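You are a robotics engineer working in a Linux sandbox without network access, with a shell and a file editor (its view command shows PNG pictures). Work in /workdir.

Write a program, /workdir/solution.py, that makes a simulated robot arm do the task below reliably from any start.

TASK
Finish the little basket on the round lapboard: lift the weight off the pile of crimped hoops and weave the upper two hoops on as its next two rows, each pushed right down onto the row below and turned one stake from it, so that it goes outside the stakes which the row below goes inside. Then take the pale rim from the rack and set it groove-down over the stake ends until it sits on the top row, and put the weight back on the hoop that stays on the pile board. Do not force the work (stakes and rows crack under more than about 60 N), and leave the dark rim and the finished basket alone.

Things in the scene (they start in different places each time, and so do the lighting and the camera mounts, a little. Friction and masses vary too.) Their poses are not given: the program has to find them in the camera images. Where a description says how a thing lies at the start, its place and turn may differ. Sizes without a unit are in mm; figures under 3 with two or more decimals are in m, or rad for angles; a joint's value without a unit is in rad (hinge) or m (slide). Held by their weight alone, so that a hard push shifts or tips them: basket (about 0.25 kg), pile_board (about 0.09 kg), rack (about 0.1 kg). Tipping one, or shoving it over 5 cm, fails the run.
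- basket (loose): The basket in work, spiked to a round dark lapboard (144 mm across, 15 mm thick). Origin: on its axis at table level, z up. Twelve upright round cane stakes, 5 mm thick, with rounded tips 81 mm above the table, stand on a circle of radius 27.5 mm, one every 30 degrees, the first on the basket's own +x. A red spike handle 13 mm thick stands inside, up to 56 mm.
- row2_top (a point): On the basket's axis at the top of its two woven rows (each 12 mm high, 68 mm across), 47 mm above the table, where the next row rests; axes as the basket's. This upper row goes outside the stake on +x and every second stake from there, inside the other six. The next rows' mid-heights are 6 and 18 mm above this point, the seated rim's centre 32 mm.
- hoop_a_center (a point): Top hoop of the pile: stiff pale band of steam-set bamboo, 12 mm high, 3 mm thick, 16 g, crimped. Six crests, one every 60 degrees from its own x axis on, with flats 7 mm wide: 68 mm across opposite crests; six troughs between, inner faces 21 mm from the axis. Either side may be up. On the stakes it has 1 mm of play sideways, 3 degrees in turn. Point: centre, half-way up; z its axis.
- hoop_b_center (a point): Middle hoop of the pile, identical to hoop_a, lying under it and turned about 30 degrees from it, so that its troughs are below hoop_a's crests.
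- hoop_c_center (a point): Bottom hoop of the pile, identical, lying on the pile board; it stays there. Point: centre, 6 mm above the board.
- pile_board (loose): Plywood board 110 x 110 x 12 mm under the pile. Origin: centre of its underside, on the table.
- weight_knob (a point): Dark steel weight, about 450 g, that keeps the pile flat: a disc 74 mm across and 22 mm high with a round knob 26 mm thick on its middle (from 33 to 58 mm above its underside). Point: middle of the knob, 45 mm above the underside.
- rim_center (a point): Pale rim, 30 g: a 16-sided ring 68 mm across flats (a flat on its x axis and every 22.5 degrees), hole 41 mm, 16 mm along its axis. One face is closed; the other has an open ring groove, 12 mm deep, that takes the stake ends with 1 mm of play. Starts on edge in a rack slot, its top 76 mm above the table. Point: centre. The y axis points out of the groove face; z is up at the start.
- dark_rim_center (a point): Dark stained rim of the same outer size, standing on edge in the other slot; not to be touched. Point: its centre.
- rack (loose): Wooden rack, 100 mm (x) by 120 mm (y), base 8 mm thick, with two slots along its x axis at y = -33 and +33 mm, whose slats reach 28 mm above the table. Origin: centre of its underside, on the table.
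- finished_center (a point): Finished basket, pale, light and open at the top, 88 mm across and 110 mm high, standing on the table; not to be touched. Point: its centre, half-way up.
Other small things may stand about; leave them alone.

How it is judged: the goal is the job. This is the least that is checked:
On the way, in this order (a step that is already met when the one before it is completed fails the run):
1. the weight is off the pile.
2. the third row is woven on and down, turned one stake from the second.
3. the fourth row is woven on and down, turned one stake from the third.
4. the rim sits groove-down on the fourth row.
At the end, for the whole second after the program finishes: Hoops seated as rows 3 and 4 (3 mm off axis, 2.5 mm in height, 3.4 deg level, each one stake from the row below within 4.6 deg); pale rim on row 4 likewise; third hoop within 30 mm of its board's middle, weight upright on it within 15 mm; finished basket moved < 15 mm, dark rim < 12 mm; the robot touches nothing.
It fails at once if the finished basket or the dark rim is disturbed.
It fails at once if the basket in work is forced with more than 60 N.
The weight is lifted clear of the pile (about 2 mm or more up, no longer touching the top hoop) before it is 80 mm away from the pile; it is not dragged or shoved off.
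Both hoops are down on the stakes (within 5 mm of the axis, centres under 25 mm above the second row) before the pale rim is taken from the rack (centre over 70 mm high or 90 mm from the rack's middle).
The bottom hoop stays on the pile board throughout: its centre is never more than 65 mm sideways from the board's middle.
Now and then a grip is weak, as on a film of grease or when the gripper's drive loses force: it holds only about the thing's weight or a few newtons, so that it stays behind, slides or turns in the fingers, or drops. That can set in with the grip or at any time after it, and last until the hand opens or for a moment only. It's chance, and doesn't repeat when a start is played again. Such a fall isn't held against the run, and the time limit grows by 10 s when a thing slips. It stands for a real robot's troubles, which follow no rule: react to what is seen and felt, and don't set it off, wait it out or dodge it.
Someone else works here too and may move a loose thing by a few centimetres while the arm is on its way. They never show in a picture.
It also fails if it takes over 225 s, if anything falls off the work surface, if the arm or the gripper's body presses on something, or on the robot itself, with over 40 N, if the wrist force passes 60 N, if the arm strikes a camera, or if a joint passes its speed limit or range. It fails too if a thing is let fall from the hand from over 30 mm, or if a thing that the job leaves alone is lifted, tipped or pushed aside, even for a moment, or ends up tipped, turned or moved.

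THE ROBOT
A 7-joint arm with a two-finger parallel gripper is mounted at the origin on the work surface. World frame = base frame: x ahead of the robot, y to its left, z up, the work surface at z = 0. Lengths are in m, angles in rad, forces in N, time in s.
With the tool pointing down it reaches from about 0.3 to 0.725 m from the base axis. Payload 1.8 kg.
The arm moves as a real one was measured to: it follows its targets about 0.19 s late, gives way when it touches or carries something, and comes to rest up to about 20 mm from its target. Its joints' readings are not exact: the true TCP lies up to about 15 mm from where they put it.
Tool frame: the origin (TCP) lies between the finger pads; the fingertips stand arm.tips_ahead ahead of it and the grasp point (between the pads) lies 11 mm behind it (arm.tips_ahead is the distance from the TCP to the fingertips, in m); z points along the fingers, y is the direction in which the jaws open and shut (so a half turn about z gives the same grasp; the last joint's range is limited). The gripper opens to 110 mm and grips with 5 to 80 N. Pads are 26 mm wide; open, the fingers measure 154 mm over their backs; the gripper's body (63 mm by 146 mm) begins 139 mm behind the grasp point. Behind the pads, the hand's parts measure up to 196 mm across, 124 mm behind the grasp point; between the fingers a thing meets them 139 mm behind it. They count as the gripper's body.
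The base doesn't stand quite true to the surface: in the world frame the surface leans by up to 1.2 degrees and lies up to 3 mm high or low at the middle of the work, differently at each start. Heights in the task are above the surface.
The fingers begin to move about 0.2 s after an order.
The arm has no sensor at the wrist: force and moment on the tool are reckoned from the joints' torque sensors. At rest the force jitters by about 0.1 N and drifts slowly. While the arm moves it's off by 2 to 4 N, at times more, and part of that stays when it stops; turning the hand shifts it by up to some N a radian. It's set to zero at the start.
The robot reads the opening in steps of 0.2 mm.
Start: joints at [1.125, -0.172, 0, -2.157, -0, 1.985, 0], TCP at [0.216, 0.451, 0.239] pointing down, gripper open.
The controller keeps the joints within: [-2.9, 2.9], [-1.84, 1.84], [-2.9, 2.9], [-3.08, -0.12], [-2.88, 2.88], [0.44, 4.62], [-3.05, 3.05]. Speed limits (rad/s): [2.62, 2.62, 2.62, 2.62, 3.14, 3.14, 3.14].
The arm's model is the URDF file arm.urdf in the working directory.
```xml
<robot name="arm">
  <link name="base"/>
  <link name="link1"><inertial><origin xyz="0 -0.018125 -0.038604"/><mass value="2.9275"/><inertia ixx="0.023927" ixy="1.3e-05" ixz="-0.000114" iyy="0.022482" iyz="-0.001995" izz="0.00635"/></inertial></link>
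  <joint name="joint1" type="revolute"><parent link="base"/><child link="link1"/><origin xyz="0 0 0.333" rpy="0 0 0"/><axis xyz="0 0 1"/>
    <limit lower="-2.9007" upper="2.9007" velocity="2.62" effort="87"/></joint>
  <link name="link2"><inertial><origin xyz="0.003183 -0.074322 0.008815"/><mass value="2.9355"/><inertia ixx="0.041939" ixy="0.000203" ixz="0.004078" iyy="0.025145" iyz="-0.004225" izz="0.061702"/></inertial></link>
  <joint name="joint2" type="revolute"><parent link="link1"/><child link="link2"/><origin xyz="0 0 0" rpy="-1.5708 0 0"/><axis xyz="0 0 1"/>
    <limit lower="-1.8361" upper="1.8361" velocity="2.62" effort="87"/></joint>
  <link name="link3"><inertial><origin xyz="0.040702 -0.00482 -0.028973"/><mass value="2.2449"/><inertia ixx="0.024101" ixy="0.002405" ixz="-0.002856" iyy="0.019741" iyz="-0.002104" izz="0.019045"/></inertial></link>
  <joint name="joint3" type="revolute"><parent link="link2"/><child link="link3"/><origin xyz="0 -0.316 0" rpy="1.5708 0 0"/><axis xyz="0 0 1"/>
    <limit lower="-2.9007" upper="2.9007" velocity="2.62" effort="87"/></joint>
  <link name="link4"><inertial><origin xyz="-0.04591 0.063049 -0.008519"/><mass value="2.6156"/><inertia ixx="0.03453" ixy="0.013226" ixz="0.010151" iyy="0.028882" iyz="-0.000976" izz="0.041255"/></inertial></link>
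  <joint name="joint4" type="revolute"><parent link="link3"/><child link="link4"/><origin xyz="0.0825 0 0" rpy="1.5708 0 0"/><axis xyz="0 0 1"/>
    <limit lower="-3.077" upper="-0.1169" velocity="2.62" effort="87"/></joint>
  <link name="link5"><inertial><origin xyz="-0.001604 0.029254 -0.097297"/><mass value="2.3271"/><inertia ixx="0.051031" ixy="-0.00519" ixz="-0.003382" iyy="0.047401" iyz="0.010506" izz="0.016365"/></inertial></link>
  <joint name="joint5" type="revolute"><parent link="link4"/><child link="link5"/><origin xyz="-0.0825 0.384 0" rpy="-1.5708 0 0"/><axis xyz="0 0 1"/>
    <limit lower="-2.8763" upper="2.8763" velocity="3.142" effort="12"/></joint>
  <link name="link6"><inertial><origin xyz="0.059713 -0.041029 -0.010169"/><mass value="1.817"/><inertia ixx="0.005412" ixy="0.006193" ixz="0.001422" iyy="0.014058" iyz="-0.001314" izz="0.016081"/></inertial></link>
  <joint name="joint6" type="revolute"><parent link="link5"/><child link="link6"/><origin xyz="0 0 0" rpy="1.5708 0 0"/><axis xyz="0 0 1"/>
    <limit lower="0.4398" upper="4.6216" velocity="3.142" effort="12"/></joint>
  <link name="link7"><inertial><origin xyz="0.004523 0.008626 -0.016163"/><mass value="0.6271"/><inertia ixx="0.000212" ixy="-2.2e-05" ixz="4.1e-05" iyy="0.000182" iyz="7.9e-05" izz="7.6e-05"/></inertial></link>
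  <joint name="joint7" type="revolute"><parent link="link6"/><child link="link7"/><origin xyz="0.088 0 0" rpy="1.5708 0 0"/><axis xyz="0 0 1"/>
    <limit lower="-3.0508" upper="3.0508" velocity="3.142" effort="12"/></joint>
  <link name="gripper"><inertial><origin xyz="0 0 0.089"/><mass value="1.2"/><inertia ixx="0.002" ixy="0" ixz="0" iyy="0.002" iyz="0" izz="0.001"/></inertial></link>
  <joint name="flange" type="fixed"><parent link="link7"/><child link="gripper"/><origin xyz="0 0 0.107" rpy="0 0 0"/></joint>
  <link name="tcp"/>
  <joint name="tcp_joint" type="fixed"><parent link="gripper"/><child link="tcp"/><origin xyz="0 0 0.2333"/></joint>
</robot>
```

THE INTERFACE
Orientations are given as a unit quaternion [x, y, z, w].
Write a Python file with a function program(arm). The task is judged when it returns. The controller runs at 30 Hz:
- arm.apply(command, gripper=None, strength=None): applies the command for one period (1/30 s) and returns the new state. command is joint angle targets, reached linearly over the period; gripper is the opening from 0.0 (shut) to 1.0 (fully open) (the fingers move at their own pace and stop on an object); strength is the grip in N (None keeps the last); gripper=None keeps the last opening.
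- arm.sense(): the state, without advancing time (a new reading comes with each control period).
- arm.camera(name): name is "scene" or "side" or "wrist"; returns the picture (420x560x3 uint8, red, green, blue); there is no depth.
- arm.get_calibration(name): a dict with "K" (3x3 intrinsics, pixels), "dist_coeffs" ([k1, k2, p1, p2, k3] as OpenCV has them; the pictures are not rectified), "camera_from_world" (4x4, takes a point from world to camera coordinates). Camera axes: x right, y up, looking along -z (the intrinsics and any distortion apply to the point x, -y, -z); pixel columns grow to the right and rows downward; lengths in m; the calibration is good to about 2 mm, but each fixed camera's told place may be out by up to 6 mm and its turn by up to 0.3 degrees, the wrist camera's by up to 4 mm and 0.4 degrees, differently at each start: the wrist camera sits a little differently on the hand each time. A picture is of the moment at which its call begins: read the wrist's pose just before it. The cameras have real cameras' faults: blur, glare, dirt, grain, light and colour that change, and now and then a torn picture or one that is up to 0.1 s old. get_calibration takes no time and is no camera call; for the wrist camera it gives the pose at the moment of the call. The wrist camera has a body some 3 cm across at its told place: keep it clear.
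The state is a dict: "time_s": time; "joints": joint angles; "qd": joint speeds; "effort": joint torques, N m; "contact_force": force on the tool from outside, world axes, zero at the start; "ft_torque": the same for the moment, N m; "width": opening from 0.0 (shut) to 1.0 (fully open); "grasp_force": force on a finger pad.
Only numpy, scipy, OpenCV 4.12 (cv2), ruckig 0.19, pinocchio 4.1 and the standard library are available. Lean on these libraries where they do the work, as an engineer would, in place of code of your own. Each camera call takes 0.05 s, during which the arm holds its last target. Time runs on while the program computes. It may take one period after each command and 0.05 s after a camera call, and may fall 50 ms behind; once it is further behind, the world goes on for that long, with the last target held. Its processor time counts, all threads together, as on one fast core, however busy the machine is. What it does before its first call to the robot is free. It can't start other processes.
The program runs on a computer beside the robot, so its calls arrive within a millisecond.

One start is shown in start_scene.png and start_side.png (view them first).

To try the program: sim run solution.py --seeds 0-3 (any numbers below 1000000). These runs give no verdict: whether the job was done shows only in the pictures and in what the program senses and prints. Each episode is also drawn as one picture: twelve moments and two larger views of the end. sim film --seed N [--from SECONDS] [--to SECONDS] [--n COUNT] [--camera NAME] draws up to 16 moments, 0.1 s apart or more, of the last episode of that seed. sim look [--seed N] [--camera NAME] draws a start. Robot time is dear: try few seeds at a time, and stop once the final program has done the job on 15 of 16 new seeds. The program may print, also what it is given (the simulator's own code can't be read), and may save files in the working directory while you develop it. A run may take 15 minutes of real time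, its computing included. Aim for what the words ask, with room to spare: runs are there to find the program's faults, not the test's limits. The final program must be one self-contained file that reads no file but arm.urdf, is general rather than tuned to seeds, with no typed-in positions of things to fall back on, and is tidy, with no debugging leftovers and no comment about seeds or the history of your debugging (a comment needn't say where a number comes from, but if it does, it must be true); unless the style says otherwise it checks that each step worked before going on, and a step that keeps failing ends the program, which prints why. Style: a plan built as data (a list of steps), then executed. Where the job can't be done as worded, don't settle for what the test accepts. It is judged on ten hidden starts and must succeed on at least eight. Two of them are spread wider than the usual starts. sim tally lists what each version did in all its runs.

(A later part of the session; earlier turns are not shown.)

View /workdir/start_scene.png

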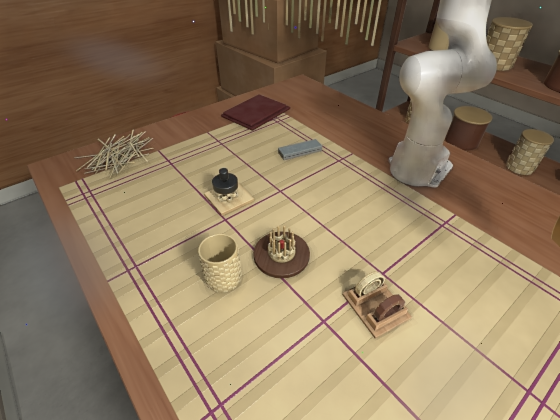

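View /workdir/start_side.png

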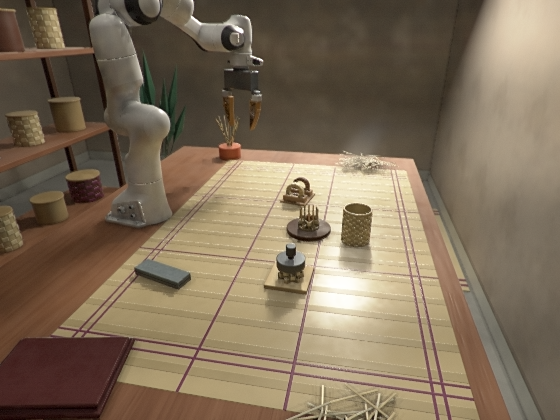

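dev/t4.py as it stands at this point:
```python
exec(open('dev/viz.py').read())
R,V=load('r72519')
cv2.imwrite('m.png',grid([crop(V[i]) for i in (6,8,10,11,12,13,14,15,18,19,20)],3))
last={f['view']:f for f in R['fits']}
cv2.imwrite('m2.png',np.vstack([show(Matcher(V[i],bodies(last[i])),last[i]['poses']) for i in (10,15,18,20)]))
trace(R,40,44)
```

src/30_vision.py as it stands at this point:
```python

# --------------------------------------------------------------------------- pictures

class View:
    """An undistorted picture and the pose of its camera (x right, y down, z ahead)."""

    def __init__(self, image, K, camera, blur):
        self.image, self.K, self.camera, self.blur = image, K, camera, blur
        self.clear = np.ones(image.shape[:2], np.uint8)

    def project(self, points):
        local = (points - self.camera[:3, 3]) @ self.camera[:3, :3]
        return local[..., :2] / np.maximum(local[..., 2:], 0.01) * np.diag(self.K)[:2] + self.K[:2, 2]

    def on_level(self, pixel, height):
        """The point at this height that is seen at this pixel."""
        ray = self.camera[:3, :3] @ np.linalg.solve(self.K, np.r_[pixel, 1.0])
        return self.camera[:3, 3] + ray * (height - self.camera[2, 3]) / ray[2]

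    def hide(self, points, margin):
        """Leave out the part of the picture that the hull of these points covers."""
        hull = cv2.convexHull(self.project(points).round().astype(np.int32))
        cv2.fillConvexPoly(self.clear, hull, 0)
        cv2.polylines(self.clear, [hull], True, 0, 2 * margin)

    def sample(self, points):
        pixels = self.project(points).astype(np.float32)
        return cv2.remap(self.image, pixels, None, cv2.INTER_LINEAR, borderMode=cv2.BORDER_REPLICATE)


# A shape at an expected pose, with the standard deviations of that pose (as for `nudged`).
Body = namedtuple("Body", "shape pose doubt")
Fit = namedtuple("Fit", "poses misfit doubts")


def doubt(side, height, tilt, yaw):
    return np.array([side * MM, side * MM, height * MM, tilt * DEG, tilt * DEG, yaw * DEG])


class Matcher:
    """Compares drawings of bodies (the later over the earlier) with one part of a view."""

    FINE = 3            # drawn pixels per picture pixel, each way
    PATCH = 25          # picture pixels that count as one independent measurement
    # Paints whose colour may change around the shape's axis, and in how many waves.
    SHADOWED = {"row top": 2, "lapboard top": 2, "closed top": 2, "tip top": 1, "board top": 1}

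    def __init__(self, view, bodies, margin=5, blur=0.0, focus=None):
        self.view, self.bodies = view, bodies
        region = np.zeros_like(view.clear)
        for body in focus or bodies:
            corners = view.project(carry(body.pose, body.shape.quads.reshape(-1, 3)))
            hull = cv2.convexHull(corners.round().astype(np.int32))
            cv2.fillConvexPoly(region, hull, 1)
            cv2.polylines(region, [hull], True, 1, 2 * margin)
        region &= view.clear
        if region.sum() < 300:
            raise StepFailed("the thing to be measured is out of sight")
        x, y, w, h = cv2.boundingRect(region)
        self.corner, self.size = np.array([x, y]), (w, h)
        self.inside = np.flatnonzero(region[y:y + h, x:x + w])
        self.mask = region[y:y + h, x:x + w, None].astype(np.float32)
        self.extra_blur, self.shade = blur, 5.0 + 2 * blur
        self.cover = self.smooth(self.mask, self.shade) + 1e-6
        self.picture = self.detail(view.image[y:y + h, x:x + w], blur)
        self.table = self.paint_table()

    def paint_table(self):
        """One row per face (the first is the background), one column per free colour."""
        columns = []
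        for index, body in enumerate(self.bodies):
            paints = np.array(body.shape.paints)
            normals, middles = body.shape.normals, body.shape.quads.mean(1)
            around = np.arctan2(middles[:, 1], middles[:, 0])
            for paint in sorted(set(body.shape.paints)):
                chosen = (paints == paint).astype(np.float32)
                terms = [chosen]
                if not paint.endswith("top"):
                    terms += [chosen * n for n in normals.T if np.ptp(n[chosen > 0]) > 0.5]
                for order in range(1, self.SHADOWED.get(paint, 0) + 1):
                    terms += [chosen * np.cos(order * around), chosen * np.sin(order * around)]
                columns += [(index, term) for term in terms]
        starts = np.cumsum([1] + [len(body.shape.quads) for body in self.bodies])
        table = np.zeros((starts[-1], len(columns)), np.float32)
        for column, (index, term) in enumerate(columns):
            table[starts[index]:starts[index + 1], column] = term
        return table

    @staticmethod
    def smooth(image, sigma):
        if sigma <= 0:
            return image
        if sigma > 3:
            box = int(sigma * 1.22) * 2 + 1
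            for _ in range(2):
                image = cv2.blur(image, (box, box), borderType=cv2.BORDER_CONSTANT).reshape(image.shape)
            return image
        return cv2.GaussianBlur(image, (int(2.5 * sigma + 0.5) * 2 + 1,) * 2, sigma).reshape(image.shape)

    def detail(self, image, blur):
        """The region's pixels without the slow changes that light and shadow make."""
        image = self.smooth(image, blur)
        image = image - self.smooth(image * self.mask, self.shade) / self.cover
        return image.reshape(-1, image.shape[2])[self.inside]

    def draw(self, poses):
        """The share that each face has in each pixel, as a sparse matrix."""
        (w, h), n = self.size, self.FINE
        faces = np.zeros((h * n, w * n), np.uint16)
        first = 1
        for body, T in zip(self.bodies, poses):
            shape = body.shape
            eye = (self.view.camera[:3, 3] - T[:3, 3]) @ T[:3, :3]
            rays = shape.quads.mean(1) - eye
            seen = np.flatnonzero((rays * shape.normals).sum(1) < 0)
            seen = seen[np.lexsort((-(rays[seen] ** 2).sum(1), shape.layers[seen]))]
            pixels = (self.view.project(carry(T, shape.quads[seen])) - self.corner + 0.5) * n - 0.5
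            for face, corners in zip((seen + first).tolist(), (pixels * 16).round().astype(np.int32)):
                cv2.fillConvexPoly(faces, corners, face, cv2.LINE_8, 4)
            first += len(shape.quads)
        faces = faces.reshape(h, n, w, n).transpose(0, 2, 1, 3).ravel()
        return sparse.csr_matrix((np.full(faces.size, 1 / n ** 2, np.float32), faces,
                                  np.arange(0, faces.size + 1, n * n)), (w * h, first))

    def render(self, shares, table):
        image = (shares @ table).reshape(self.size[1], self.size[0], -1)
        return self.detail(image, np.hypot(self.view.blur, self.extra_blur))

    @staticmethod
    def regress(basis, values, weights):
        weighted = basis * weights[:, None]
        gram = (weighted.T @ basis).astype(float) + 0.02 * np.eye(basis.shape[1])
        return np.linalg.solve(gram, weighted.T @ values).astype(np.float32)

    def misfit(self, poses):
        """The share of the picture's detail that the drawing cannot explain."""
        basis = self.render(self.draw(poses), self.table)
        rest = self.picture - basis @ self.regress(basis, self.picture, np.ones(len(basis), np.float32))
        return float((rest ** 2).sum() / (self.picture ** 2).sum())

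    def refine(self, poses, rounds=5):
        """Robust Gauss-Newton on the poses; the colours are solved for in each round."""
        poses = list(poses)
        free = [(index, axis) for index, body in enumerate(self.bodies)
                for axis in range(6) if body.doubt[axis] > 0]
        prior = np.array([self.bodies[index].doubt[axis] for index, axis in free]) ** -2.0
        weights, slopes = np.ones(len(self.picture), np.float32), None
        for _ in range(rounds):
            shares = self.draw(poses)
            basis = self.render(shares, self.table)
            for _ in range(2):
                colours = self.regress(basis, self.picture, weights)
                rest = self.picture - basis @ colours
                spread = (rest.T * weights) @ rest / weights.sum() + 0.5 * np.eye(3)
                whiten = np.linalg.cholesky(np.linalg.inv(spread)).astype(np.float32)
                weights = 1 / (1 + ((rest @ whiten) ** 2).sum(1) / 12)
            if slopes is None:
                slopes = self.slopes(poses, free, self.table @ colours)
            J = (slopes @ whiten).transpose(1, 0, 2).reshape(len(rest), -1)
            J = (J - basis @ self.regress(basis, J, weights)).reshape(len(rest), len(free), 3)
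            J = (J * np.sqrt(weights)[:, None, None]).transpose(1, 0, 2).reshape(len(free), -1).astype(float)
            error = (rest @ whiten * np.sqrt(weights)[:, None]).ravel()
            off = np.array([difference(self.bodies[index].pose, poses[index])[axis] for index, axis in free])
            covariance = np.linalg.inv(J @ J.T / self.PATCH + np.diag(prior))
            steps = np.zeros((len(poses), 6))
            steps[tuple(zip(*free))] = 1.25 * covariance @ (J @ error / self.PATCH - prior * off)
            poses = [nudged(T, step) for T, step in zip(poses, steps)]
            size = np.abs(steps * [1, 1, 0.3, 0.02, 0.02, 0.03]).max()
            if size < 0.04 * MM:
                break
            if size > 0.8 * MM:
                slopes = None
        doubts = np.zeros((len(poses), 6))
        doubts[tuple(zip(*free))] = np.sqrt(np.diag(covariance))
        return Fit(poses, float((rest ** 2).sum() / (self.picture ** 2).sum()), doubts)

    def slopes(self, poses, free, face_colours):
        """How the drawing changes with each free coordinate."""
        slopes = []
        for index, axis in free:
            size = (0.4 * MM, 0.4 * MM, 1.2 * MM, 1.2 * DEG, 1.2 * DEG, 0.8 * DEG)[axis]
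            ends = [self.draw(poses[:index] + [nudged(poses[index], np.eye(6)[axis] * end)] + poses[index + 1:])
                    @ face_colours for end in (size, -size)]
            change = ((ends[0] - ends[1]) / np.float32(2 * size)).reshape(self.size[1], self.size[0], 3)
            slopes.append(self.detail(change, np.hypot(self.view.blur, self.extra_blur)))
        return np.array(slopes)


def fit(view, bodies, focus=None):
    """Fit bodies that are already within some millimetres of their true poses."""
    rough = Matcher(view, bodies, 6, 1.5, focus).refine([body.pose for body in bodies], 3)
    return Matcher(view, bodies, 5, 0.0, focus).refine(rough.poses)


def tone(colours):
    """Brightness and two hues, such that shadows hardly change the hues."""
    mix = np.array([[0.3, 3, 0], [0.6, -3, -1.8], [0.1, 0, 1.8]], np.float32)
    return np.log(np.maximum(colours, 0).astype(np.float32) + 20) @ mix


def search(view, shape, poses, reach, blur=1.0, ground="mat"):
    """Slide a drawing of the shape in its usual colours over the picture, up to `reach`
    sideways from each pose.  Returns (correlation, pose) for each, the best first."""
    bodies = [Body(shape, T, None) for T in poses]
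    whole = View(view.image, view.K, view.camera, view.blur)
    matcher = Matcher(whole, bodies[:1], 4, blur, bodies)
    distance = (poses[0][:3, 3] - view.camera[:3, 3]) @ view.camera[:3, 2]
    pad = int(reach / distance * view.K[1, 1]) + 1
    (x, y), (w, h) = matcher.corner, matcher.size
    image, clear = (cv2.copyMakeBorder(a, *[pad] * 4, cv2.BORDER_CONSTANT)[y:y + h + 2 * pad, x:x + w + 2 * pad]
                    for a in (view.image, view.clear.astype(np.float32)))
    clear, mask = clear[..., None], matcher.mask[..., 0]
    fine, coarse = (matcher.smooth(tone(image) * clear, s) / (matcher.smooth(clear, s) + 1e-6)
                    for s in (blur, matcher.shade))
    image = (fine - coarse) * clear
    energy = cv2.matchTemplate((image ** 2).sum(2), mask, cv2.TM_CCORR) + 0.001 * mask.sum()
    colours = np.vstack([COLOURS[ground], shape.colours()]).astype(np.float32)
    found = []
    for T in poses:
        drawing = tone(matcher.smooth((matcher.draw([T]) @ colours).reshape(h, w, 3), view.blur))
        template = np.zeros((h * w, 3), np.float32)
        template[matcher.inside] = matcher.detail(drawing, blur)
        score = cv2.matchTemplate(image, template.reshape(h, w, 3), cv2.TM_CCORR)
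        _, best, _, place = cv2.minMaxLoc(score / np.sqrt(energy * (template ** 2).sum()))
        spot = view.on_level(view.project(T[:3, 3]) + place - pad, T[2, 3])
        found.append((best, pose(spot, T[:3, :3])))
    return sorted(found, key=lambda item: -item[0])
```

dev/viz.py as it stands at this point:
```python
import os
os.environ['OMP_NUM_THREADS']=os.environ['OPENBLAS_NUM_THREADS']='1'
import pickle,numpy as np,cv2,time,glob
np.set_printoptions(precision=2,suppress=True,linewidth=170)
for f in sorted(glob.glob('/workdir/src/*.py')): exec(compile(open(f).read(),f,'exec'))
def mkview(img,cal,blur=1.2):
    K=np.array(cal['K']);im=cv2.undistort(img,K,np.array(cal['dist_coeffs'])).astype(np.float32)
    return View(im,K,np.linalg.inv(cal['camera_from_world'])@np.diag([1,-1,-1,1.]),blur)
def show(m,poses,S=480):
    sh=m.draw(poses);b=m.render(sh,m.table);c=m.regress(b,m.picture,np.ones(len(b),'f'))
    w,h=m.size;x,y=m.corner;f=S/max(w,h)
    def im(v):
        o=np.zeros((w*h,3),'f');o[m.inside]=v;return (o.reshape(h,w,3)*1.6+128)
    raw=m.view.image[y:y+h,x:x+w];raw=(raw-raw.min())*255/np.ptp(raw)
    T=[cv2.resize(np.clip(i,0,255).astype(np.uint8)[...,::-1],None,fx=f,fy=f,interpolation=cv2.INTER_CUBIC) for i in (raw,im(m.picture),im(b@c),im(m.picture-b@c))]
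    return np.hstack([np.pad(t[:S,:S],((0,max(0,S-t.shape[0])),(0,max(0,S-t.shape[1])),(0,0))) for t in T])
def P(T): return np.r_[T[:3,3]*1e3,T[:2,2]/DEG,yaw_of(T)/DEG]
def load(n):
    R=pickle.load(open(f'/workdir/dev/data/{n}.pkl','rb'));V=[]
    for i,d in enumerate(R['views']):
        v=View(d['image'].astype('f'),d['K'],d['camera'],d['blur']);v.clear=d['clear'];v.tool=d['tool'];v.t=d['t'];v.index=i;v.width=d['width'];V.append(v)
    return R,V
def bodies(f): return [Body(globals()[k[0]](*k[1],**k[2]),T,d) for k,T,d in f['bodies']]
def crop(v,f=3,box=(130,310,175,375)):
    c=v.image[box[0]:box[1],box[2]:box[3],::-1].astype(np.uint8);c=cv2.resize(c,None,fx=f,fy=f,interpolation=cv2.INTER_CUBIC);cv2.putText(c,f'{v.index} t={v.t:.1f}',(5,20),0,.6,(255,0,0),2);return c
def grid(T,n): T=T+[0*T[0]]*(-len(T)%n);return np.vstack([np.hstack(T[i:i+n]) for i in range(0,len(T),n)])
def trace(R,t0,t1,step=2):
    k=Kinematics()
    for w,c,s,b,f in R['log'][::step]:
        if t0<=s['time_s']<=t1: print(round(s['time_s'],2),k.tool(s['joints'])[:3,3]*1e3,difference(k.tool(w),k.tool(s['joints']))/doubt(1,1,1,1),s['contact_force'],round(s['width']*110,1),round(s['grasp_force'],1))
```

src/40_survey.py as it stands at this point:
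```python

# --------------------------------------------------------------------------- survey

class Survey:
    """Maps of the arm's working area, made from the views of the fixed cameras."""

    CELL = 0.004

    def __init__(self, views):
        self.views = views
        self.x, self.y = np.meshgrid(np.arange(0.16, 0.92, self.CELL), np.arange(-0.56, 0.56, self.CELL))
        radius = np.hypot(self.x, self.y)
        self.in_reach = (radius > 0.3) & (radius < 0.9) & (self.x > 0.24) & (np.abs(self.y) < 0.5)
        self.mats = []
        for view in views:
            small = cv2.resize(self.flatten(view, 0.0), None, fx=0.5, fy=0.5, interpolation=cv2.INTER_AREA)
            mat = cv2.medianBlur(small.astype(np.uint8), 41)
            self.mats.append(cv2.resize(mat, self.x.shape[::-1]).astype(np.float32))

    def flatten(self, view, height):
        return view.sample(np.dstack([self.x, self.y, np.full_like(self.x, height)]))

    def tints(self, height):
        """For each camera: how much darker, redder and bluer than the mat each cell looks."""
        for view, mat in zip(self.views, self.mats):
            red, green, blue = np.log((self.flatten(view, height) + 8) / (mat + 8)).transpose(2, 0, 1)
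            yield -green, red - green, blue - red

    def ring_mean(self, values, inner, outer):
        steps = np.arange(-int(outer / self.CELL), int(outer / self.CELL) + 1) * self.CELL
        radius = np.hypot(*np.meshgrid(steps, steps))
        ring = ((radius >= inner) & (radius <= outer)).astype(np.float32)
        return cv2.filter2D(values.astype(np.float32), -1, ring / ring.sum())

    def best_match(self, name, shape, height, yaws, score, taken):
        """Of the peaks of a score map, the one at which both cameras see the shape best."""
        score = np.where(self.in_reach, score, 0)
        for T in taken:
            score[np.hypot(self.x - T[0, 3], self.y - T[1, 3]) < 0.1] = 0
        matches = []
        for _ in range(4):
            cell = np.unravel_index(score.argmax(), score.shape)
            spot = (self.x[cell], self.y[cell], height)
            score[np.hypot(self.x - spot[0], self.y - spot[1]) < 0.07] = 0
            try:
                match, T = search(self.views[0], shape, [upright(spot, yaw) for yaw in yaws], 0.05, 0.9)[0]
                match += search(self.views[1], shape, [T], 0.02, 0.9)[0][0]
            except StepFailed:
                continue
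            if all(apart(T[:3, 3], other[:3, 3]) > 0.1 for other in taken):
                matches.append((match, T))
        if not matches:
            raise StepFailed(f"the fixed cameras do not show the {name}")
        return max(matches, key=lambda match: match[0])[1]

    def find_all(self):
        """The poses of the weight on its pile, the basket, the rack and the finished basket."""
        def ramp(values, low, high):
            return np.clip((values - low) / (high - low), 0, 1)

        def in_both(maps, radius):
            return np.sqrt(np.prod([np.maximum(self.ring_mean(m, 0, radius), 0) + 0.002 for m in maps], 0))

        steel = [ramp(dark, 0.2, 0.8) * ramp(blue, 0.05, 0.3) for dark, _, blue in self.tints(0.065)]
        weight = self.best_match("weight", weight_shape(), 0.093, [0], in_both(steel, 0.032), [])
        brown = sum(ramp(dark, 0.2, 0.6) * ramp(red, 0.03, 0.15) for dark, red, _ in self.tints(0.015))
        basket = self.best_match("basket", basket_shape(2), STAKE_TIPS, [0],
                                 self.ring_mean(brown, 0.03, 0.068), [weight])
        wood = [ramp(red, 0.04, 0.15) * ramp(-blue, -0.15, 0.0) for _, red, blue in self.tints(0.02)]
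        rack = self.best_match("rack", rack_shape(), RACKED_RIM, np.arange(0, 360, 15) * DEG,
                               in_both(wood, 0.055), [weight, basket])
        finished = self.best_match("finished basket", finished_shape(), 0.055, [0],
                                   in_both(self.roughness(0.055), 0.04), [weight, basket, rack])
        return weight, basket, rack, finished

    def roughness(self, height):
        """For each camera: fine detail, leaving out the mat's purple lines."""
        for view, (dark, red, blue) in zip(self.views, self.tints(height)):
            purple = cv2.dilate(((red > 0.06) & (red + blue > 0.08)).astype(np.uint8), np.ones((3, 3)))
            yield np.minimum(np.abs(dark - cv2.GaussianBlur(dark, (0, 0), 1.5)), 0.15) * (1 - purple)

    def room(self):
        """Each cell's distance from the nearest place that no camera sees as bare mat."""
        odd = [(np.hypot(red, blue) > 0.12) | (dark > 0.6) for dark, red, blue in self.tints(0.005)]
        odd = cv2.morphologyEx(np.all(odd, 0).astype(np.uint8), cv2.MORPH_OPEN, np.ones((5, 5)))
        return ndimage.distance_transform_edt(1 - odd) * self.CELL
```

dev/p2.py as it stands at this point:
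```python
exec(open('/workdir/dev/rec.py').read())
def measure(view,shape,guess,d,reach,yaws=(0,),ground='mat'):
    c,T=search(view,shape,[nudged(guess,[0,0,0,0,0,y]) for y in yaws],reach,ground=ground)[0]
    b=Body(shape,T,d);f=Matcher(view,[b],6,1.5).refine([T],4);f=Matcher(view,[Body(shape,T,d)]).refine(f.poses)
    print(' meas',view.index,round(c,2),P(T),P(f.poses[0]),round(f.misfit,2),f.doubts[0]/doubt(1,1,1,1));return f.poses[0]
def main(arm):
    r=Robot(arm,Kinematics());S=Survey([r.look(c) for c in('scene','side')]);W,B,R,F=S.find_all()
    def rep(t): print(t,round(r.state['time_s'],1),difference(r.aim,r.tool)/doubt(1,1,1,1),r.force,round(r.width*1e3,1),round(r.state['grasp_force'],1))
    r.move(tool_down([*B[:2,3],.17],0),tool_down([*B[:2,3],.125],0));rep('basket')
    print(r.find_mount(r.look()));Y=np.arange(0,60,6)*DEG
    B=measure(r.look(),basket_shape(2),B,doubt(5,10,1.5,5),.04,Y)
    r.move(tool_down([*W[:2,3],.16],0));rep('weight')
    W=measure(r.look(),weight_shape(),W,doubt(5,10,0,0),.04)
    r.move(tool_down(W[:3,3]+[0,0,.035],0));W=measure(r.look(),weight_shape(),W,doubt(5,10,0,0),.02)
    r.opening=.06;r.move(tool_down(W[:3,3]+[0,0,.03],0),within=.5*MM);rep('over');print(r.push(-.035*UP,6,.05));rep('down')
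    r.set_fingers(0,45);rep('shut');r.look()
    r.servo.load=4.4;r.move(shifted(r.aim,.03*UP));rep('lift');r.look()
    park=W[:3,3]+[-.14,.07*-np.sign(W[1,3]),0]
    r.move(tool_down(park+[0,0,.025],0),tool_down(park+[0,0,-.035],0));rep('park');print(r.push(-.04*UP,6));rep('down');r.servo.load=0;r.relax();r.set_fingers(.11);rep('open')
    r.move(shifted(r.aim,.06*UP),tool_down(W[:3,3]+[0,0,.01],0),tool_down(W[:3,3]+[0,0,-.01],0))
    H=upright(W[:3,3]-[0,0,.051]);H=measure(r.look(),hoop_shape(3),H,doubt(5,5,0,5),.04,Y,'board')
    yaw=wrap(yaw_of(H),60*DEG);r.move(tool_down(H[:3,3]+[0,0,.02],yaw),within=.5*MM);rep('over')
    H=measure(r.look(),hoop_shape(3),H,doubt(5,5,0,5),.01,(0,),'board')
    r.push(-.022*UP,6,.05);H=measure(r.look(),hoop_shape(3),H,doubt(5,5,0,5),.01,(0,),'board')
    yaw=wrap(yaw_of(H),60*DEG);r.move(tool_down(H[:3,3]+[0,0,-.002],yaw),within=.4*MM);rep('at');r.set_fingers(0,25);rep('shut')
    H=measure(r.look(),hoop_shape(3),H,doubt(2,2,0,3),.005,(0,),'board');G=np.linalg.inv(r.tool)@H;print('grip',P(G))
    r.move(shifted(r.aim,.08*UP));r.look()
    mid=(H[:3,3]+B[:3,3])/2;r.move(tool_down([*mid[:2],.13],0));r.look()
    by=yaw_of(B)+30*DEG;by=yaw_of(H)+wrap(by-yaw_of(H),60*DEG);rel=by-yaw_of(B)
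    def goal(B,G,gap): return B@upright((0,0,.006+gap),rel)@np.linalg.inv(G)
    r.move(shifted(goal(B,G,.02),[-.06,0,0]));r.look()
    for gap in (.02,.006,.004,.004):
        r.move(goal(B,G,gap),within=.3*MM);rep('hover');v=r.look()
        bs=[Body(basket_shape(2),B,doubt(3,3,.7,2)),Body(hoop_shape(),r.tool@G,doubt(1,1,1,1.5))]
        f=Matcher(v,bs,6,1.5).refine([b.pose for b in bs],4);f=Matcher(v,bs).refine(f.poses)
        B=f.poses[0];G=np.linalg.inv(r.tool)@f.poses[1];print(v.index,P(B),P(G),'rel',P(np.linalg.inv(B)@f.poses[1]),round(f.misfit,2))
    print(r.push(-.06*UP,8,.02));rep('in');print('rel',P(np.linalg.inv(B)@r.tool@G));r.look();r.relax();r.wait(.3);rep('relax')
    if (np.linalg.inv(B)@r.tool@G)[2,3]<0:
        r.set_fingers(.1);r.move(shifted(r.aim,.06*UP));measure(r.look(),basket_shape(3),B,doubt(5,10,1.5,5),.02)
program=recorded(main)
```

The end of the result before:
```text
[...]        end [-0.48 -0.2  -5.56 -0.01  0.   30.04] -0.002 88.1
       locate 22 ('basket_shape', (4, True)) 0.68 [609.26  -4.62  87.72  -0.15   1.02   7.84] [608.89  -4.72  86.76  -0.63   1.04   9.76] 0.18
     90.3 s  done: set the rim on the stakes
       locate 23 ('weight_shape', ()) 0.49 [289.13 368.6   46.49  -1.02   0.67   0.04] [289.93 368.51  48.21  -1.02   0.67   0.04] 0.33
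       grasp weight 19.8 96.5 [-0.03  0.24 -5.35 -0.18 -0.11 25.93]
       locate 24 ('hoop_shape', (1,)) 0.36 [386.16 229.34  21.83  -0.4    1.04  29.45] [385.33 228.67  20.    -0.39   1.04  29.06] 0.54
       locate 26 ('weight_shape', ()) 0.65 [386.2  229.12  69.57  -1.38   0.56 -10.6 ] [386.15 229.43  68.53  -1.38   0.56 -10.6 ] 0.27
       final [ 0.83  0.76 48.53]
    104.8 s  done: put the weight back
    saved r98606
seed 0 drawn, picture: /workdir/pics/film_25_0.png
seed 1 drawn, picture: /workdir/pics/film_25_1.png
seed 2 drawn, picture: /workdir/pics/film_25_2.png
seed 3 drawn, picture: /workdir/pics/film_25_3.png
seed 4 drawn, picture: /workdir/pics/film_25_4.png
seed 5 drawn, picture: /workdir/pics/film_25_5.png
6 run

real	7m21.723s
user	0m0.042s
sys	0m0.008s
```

```bash
cd /workdir; cat > dev/t4.py <<'E'
exec(open('dev/viz.py').read())
T=[]
for n,ids in (('r49568',(16,18,19)),('r78967',(16,17,18)),('r98606',(16,18,20))):
    R,V=load(n);T+=[V[i].image[...,::-1].astype(np.uint8) for i in ids]
cv2.imwrite('m.png',grid(T,3))
E
python dev/t4.py; ls dev/data
```

View /workdir/m.png

```text
p1.pkl
r30306.pkl
r49568.pkl
r52064.pkl
r72519.pkl
r78967.pkl
r98606.pkl
s0.pkl
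s1.pkl
s10.pkl
s11.pkl
s12.pkl
s13.pkl
s14.pkl
s15.pkl
s2.pkl
s3.pkl
s4.pkl
s5.pkl
s6.pkl
s7.pkl
s8.pkl
s9.pkl
```

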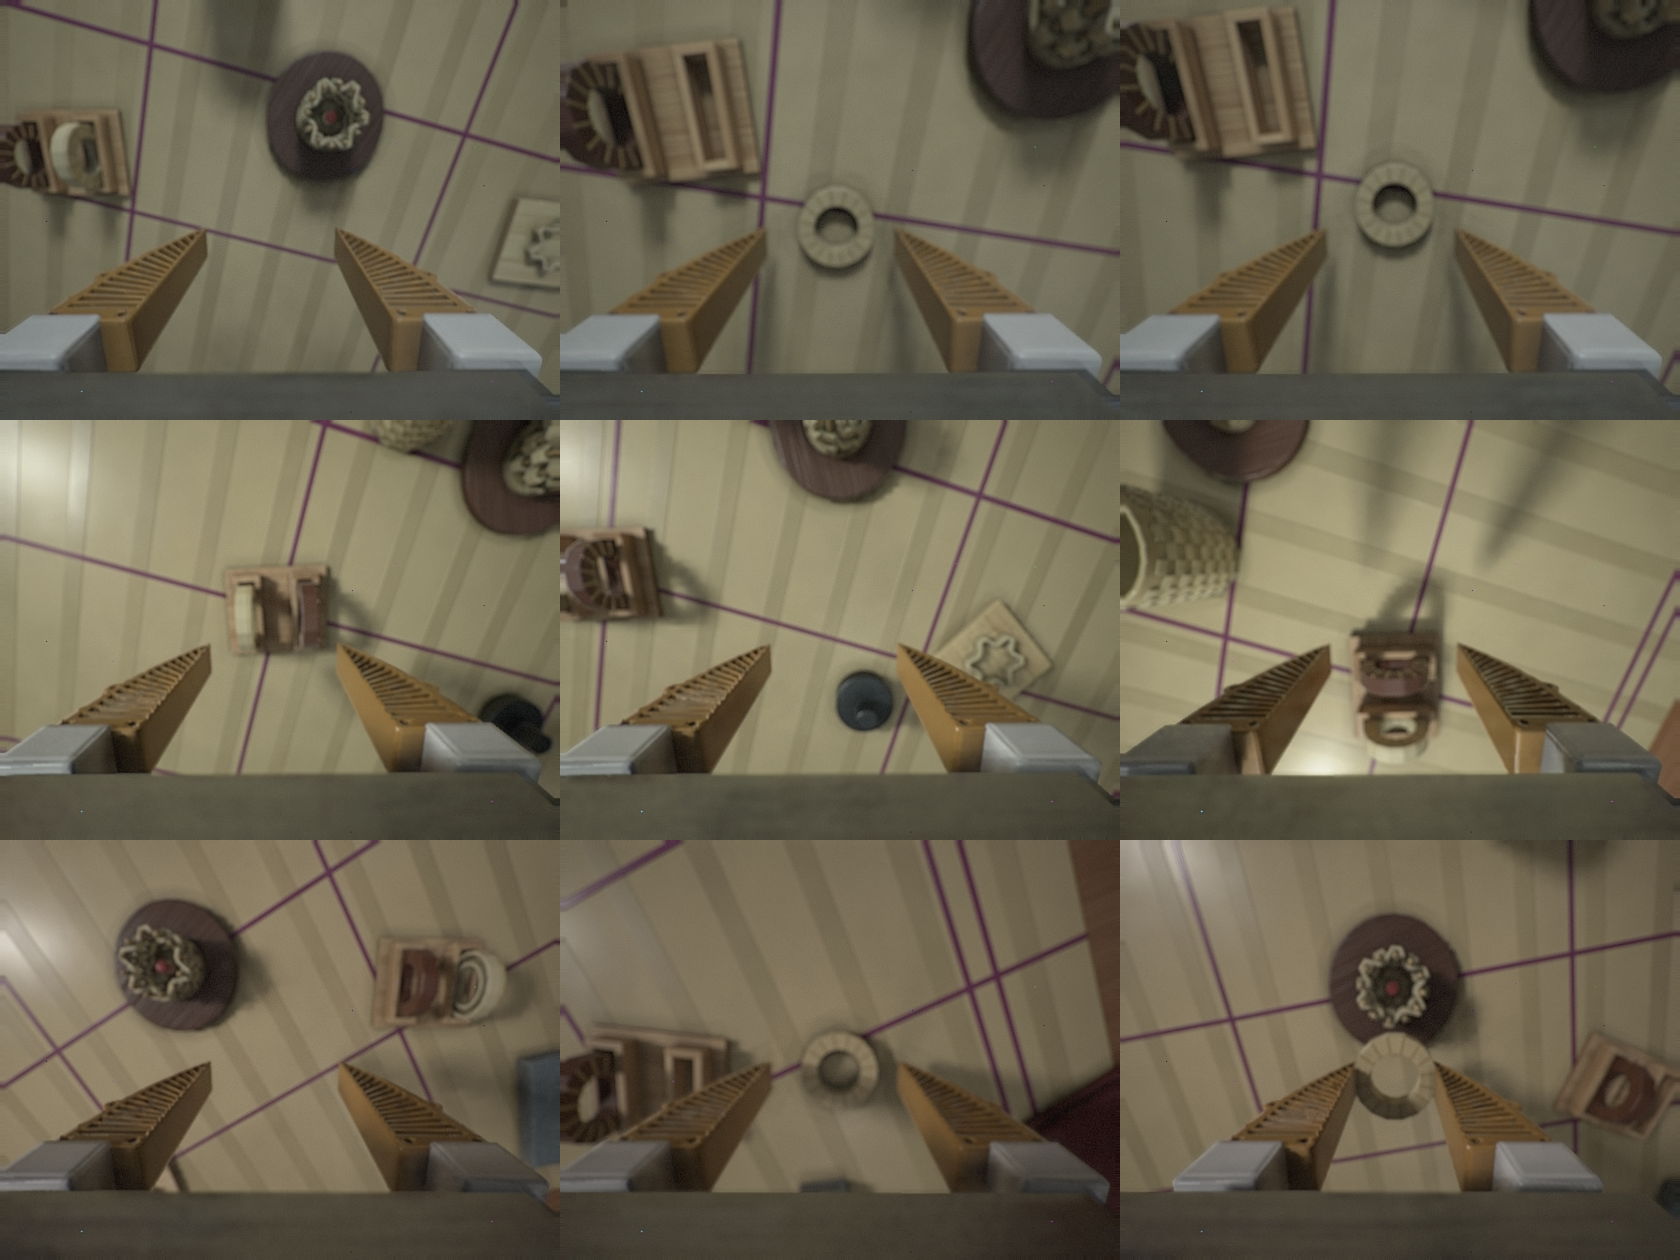

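```bash
cd /workdir; python - <<'E'
p='/workdir/src/30_vision.py';s=open(p).read()
a=s.index('    def render(self');b=s.index('    @staticmethod\n    def regress')
s=s[:a]+'''    def paint(self, shares, table):
        return (shares @ table).reshape(self.size[1], self.size[0], -1)

    def shadows(self, shares):
        """Patterns on the ground beside the bodies: a halo, and its shifts both ways."""
        ground = self.paint(shares, np.eye(shares.shape[1], 1, dtype=np.float32))
        halo = self.smooth(1 - ground, 0.016 * self.view.K[0, 0])[..., 0]
        return ground * np.dstack([halo, *(8 * slope for slope in np.gradient(halo))])

    def render(self, shares):
        """One pattern per free colour."""
        image = np.dstack([self.paint(shares, self.table), self.shadows(shares)])
        return self.detail(image, np.hypot(self.view.blur, self.extra_blur))

'''+s[b:]
s=s.replace('self.render(self.draw(poses), self.table)','self.render(self.draw(poses))').replace('self.render(shares, self.table)','self.render(shares)')
s=s.replace('self.slopes(poses, free, self.table @ colours)','self.slopes(poses, free, colours)')
a=s.index('    def slopes(');b=s.index('def fit(')
s=s[:a]+'''    def slopes(self, poses, free, colours):
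        """How the drawing changes with each free coordinate."""
        face_colours, slopes = self.table @ colours[:-3], []
        for index, axis in free:
            size, ends = (0.4 * MM, 0.4 * MM, 1.2 * MM, 1.2 * DEG, 1.2 * DEG, 0.8 * DEG)[axis], []
            for end in (size, -size):
                shares = self.draw(poses[:index] + [nudged(poses[index], np.eye(6)[axis] * end)] + poses[index + 1:])
                ends.append(self.paint(shares, face_colours) + self.shadows(shares) @ colours[-3:])
            change = (ends[0] - ends[1]) / np.float32(2 * size)
            slopes.append(self.detail(change, np.hypot(self.view.blur, self.extra_blur)))
        return np.array(slopes)


'''+s[b:]
s=s.replace('0.016 * self.view.K[0, 0]','HALO')
s=s.replace('image = (fine - coarse) * clear','image = np.tanh((fine - coarse) / SAT) * clear').replace('+ 0.001 * mask.sum()','+ 0.05 * mask.sum()')
s=s.replace('''        drawing = tone(matcher.smooth((matcher.draw([T]) @ colours).reshape(h, w, 3), view.blur))
''','''        shares = matcher.draw([T])
        drawing = matcher.paint(shares, colours) * (1 - DARK * matcher.shadows(shares)[..., :1])
        drawing = tone(matcher.smooth(drawing, view.blur))
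''').replace('template[matcher.inside] = matcher.detail(drawing, blur)','template[matcher.inside] = np.tanh(matcher.detail(drawing, blur) / SAT)')
s=s.replace('class Matcher:','HALO, SAT, DARK = 4.0, 0.12, 0.5\n\n\nclass Matcher:')
open(p,'w').write(s)
p='/workdir/dev/viz.py';s=open(p).read();s=s.replace('m.render(sh,m.table)','m.render(sh)');open(p,'w').write(s)
E
cat > dev/bench.py <<'E'
exec(open('dev/viz.py').read())
from multiprocessing import Pool
C=[]
for n in ('r72519','r49568','r52064','r30306','r78967','r98606'):
    R,V=load(n);seen=set()
    for f in R['fits']:
        if f['blur']>0 or len(f['bodies'])>1 or f['view'] in seen:continue
        seen.add(f['view']);k=f['bodies'][0][0];T=f['poses'][0];v=V[f['view']]
        if n=='r49568' and k[0]=='rim_shape':T=T.copy();T[:2,3]=.393,.1278
        if n=='r78967' and k[0]=='rack_shape':
            if f['view'] not in(16,18):continue
            T=search(v,rack_shape(),[upright((.4,.19,.045),a*DEG) for a in (10,15,20)],.03)[0][1];T=fit(v,[Body(rack_shape(),T,doubt(8,8,0,5))]).poses[0];print(P(T))
        if k[0] in('basket_shape','weight_shape') and f['view']%3:continue
        C.append((n,v,k,T))
def run(a):
    global SAT,DARK
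    SAT,DARK,blur,pre=a;out={};rng=np.random.default_rng(0)
    for n,v,k,T in C:
        sh=globals()[k[0]](*k[1]);G=nudged(T,[.015,-.02,rng.uniform(-.007,.007),0,0,0])@upright((0,0,0),rng.uniform(-3,3)*DEG)
        turns={'rack_shape':[-30,-20,-10,0,10,20,30,150,160,170,180,190,200,210],'hoop_shape':range(-30,30,6),'basket_shape':range(-30,30,6)}.get(k[0],[0])
        if k[0]=='basket_shape' and len(k[1])>1 and k[1][1]:turns=[0]
        g='board' if k[0]=='hoop_shape' else 'mat'
        r=search(v,sh,[G@upright((0,0,0),t*DEG) for t in turns],.06,blur,g)
        ok=lambda X:np.linalg.norm(v.project(X[:3,3])-v.project(T[:3,3]))<4 and abs(wrap(yaw_of(X)-yaw_of(T),2*np.pi))<16*DEG
        good=max([c for c,X in r if ok(X)],default=0)
        v2=View(v.image,v.K,v.camera,v.blur);v2.clear=v.clear
        bad=max([c for c,X in r if not ok(X)]+[search(v,sh,[shifted(G,d)],.02,blur,g)[0][0] for d in np.array([[.025,.02,0],[-.055,.02,0],[-.015,.06,0],[-.015,-.02,0]])])
        out.setdefault(k[0],[]).append((good,good-bad))
    return {k:np.r_[np.min(x,0),np.mean(x,0)[1]] for k,x in out.items()}
A=[(s,d,b,0) for s in(.05,.12,.5) for d in(0,.5,.9) for b in(1.,2.)]
with Pool(4) as p:
    for a,r in zip(A,p.map(run,A)):print(a,' '.join(f'{k[:4]}{x}' for k,x in r.items()))
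E
python dev/bench.py
```

```text
[408.58 199.59  47.42   0.     0.    17.4 ]
[408.5  201.24  45.71   0.     0.    18.17]
(0.05, 0, 1.0, 0) bask[ 0.   -0.67 -0.09] hoop[0.29 0.13 0.23] rack[ 0.21 -0.    0.1 ] rim_[0.26 0.05 0.14]
(0.05, 0, 2.0, 0) bask[ 0.   -0.81 -0.23] hoop[0.3  0.09 0.2 ] rack[ 0.23 -0.03  0.12] rim_[ 0.   -0.53  0.03]
(0.05, 0.5, 1.0, 0) bask[ 0.   -0.66 -0.09] hoop[0.35 0.19 0.28] rack[0.22 0.01 0.16] rim_[0.32 0.13 0.23]
(0.05, 0.5, 2.0, 0) bask[ 0.   -0.81 -0.28] hoop[0.38 0.17 0.23] rack[ 0.23 -0.01  0.14] rim_[0.3  0.12 0.21]
(0.05, 0.9, 1.0, 0) bask[ 0.   -0.66 -0.09] hoop[0.39 0.19 0.28] rack[0.22 0.01 0.16] rim_[0.33 0.13 0.24]
(0.05, 0.9, 2.0, 0) bask[ 0.   -0.81 -0.28] hoop[0.41 0.15 0.23] rack[ 0.   -0.28  0.14] rim_[0.32 0.13 0.23]
(0.12, 0, 1.0, 0) bask[ 0.   -0.65 -0.07] hoop[0.23 0.07 0.2 ] rack[ 0.17 -0.03  0.08] rim_[0.27 0.03 0.11]
(0.12, 0, 2.0, 0) bask[ 0.   -0.71 -0.15] hoop[0.21 0.03 0.15] rack[ 0.18 -0.06  0.09] rim_[ 0.   -0.43  0.06]
(0.12, 0.5, 1.0, 0) bask[ 0.   -0.64 -0.07] hoop[0.31 0.14 0.27] rack[ 0.18 -0.01  0.13] rim_[0.35 0.16 0.25]
(0.12, 0.5, 2.0, 0) bask[ 0.   -0.71 -0.06] hoop[0.29 0.09 0.21] rack[ 0.19 -0.04  0.12] rim_[0.36 0.16 0.24]
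(0.12, 0.9, 1.0, 0) bask[ 0.   -0.64 -0.07] hoop[0.34 0.17 0.28] rack[0.19 0.   0.14] rim_[0.39 0.18 0.29]
(0.12, 0.9, 2.0, 0) bask[ 0.   -0.71 -0.05] hoop[0.35 0.11 0.21] rack[ 0.   -0.25  0.12] rim_[0.4  0.2  0.28]
(0.5, 0, 1.0, 0) bask[ 0.   -0.49 -0.01] hoop[0.15 0.01 0.12] rack[ 0.   -0.17  0.04] rim_[ 0.   -0.27 -0.03]
(0.5, 0, 2.0, 0) bask[ 0.   -0.53 -0.03] hoop[ 0.   -0.17  0.06] rack[ 0.   -0.18  0.02] rim_[ 0.   -0.33 -0.04]
(0.5, 0.5, 1.0, 0) bask[ 0.   -0.49 -0.01] hoop[0.23 0.09 0.2 ] rack[ 0.13 -0.03  0.07] rim_[0.29 0.1  0.19]
(0.5, 0.5, 2.0, 0) bask[ 0.   -0.53 -0.03] hoop[0.19 0.04 0.13] rack[ 0.   -0.19  0.04] rim_[0.32 0.06 0.17]
(0.5, 0.9, 1.0, 0) bask[ 0.   -0.49 -0.  ] hoop[0.27 0.11 0.22] rack[ 0.14 -0.01  0.09] rim_[0.34 0.16 0.24]
(0.5, 0.9, 2.0, 0) bask[ 0.   -0.53 -0.03] hoop[0.24 0.06 0.14] rack[ 0.   -0.19  0.07] rim_[0.36 0.14 0.22]
```

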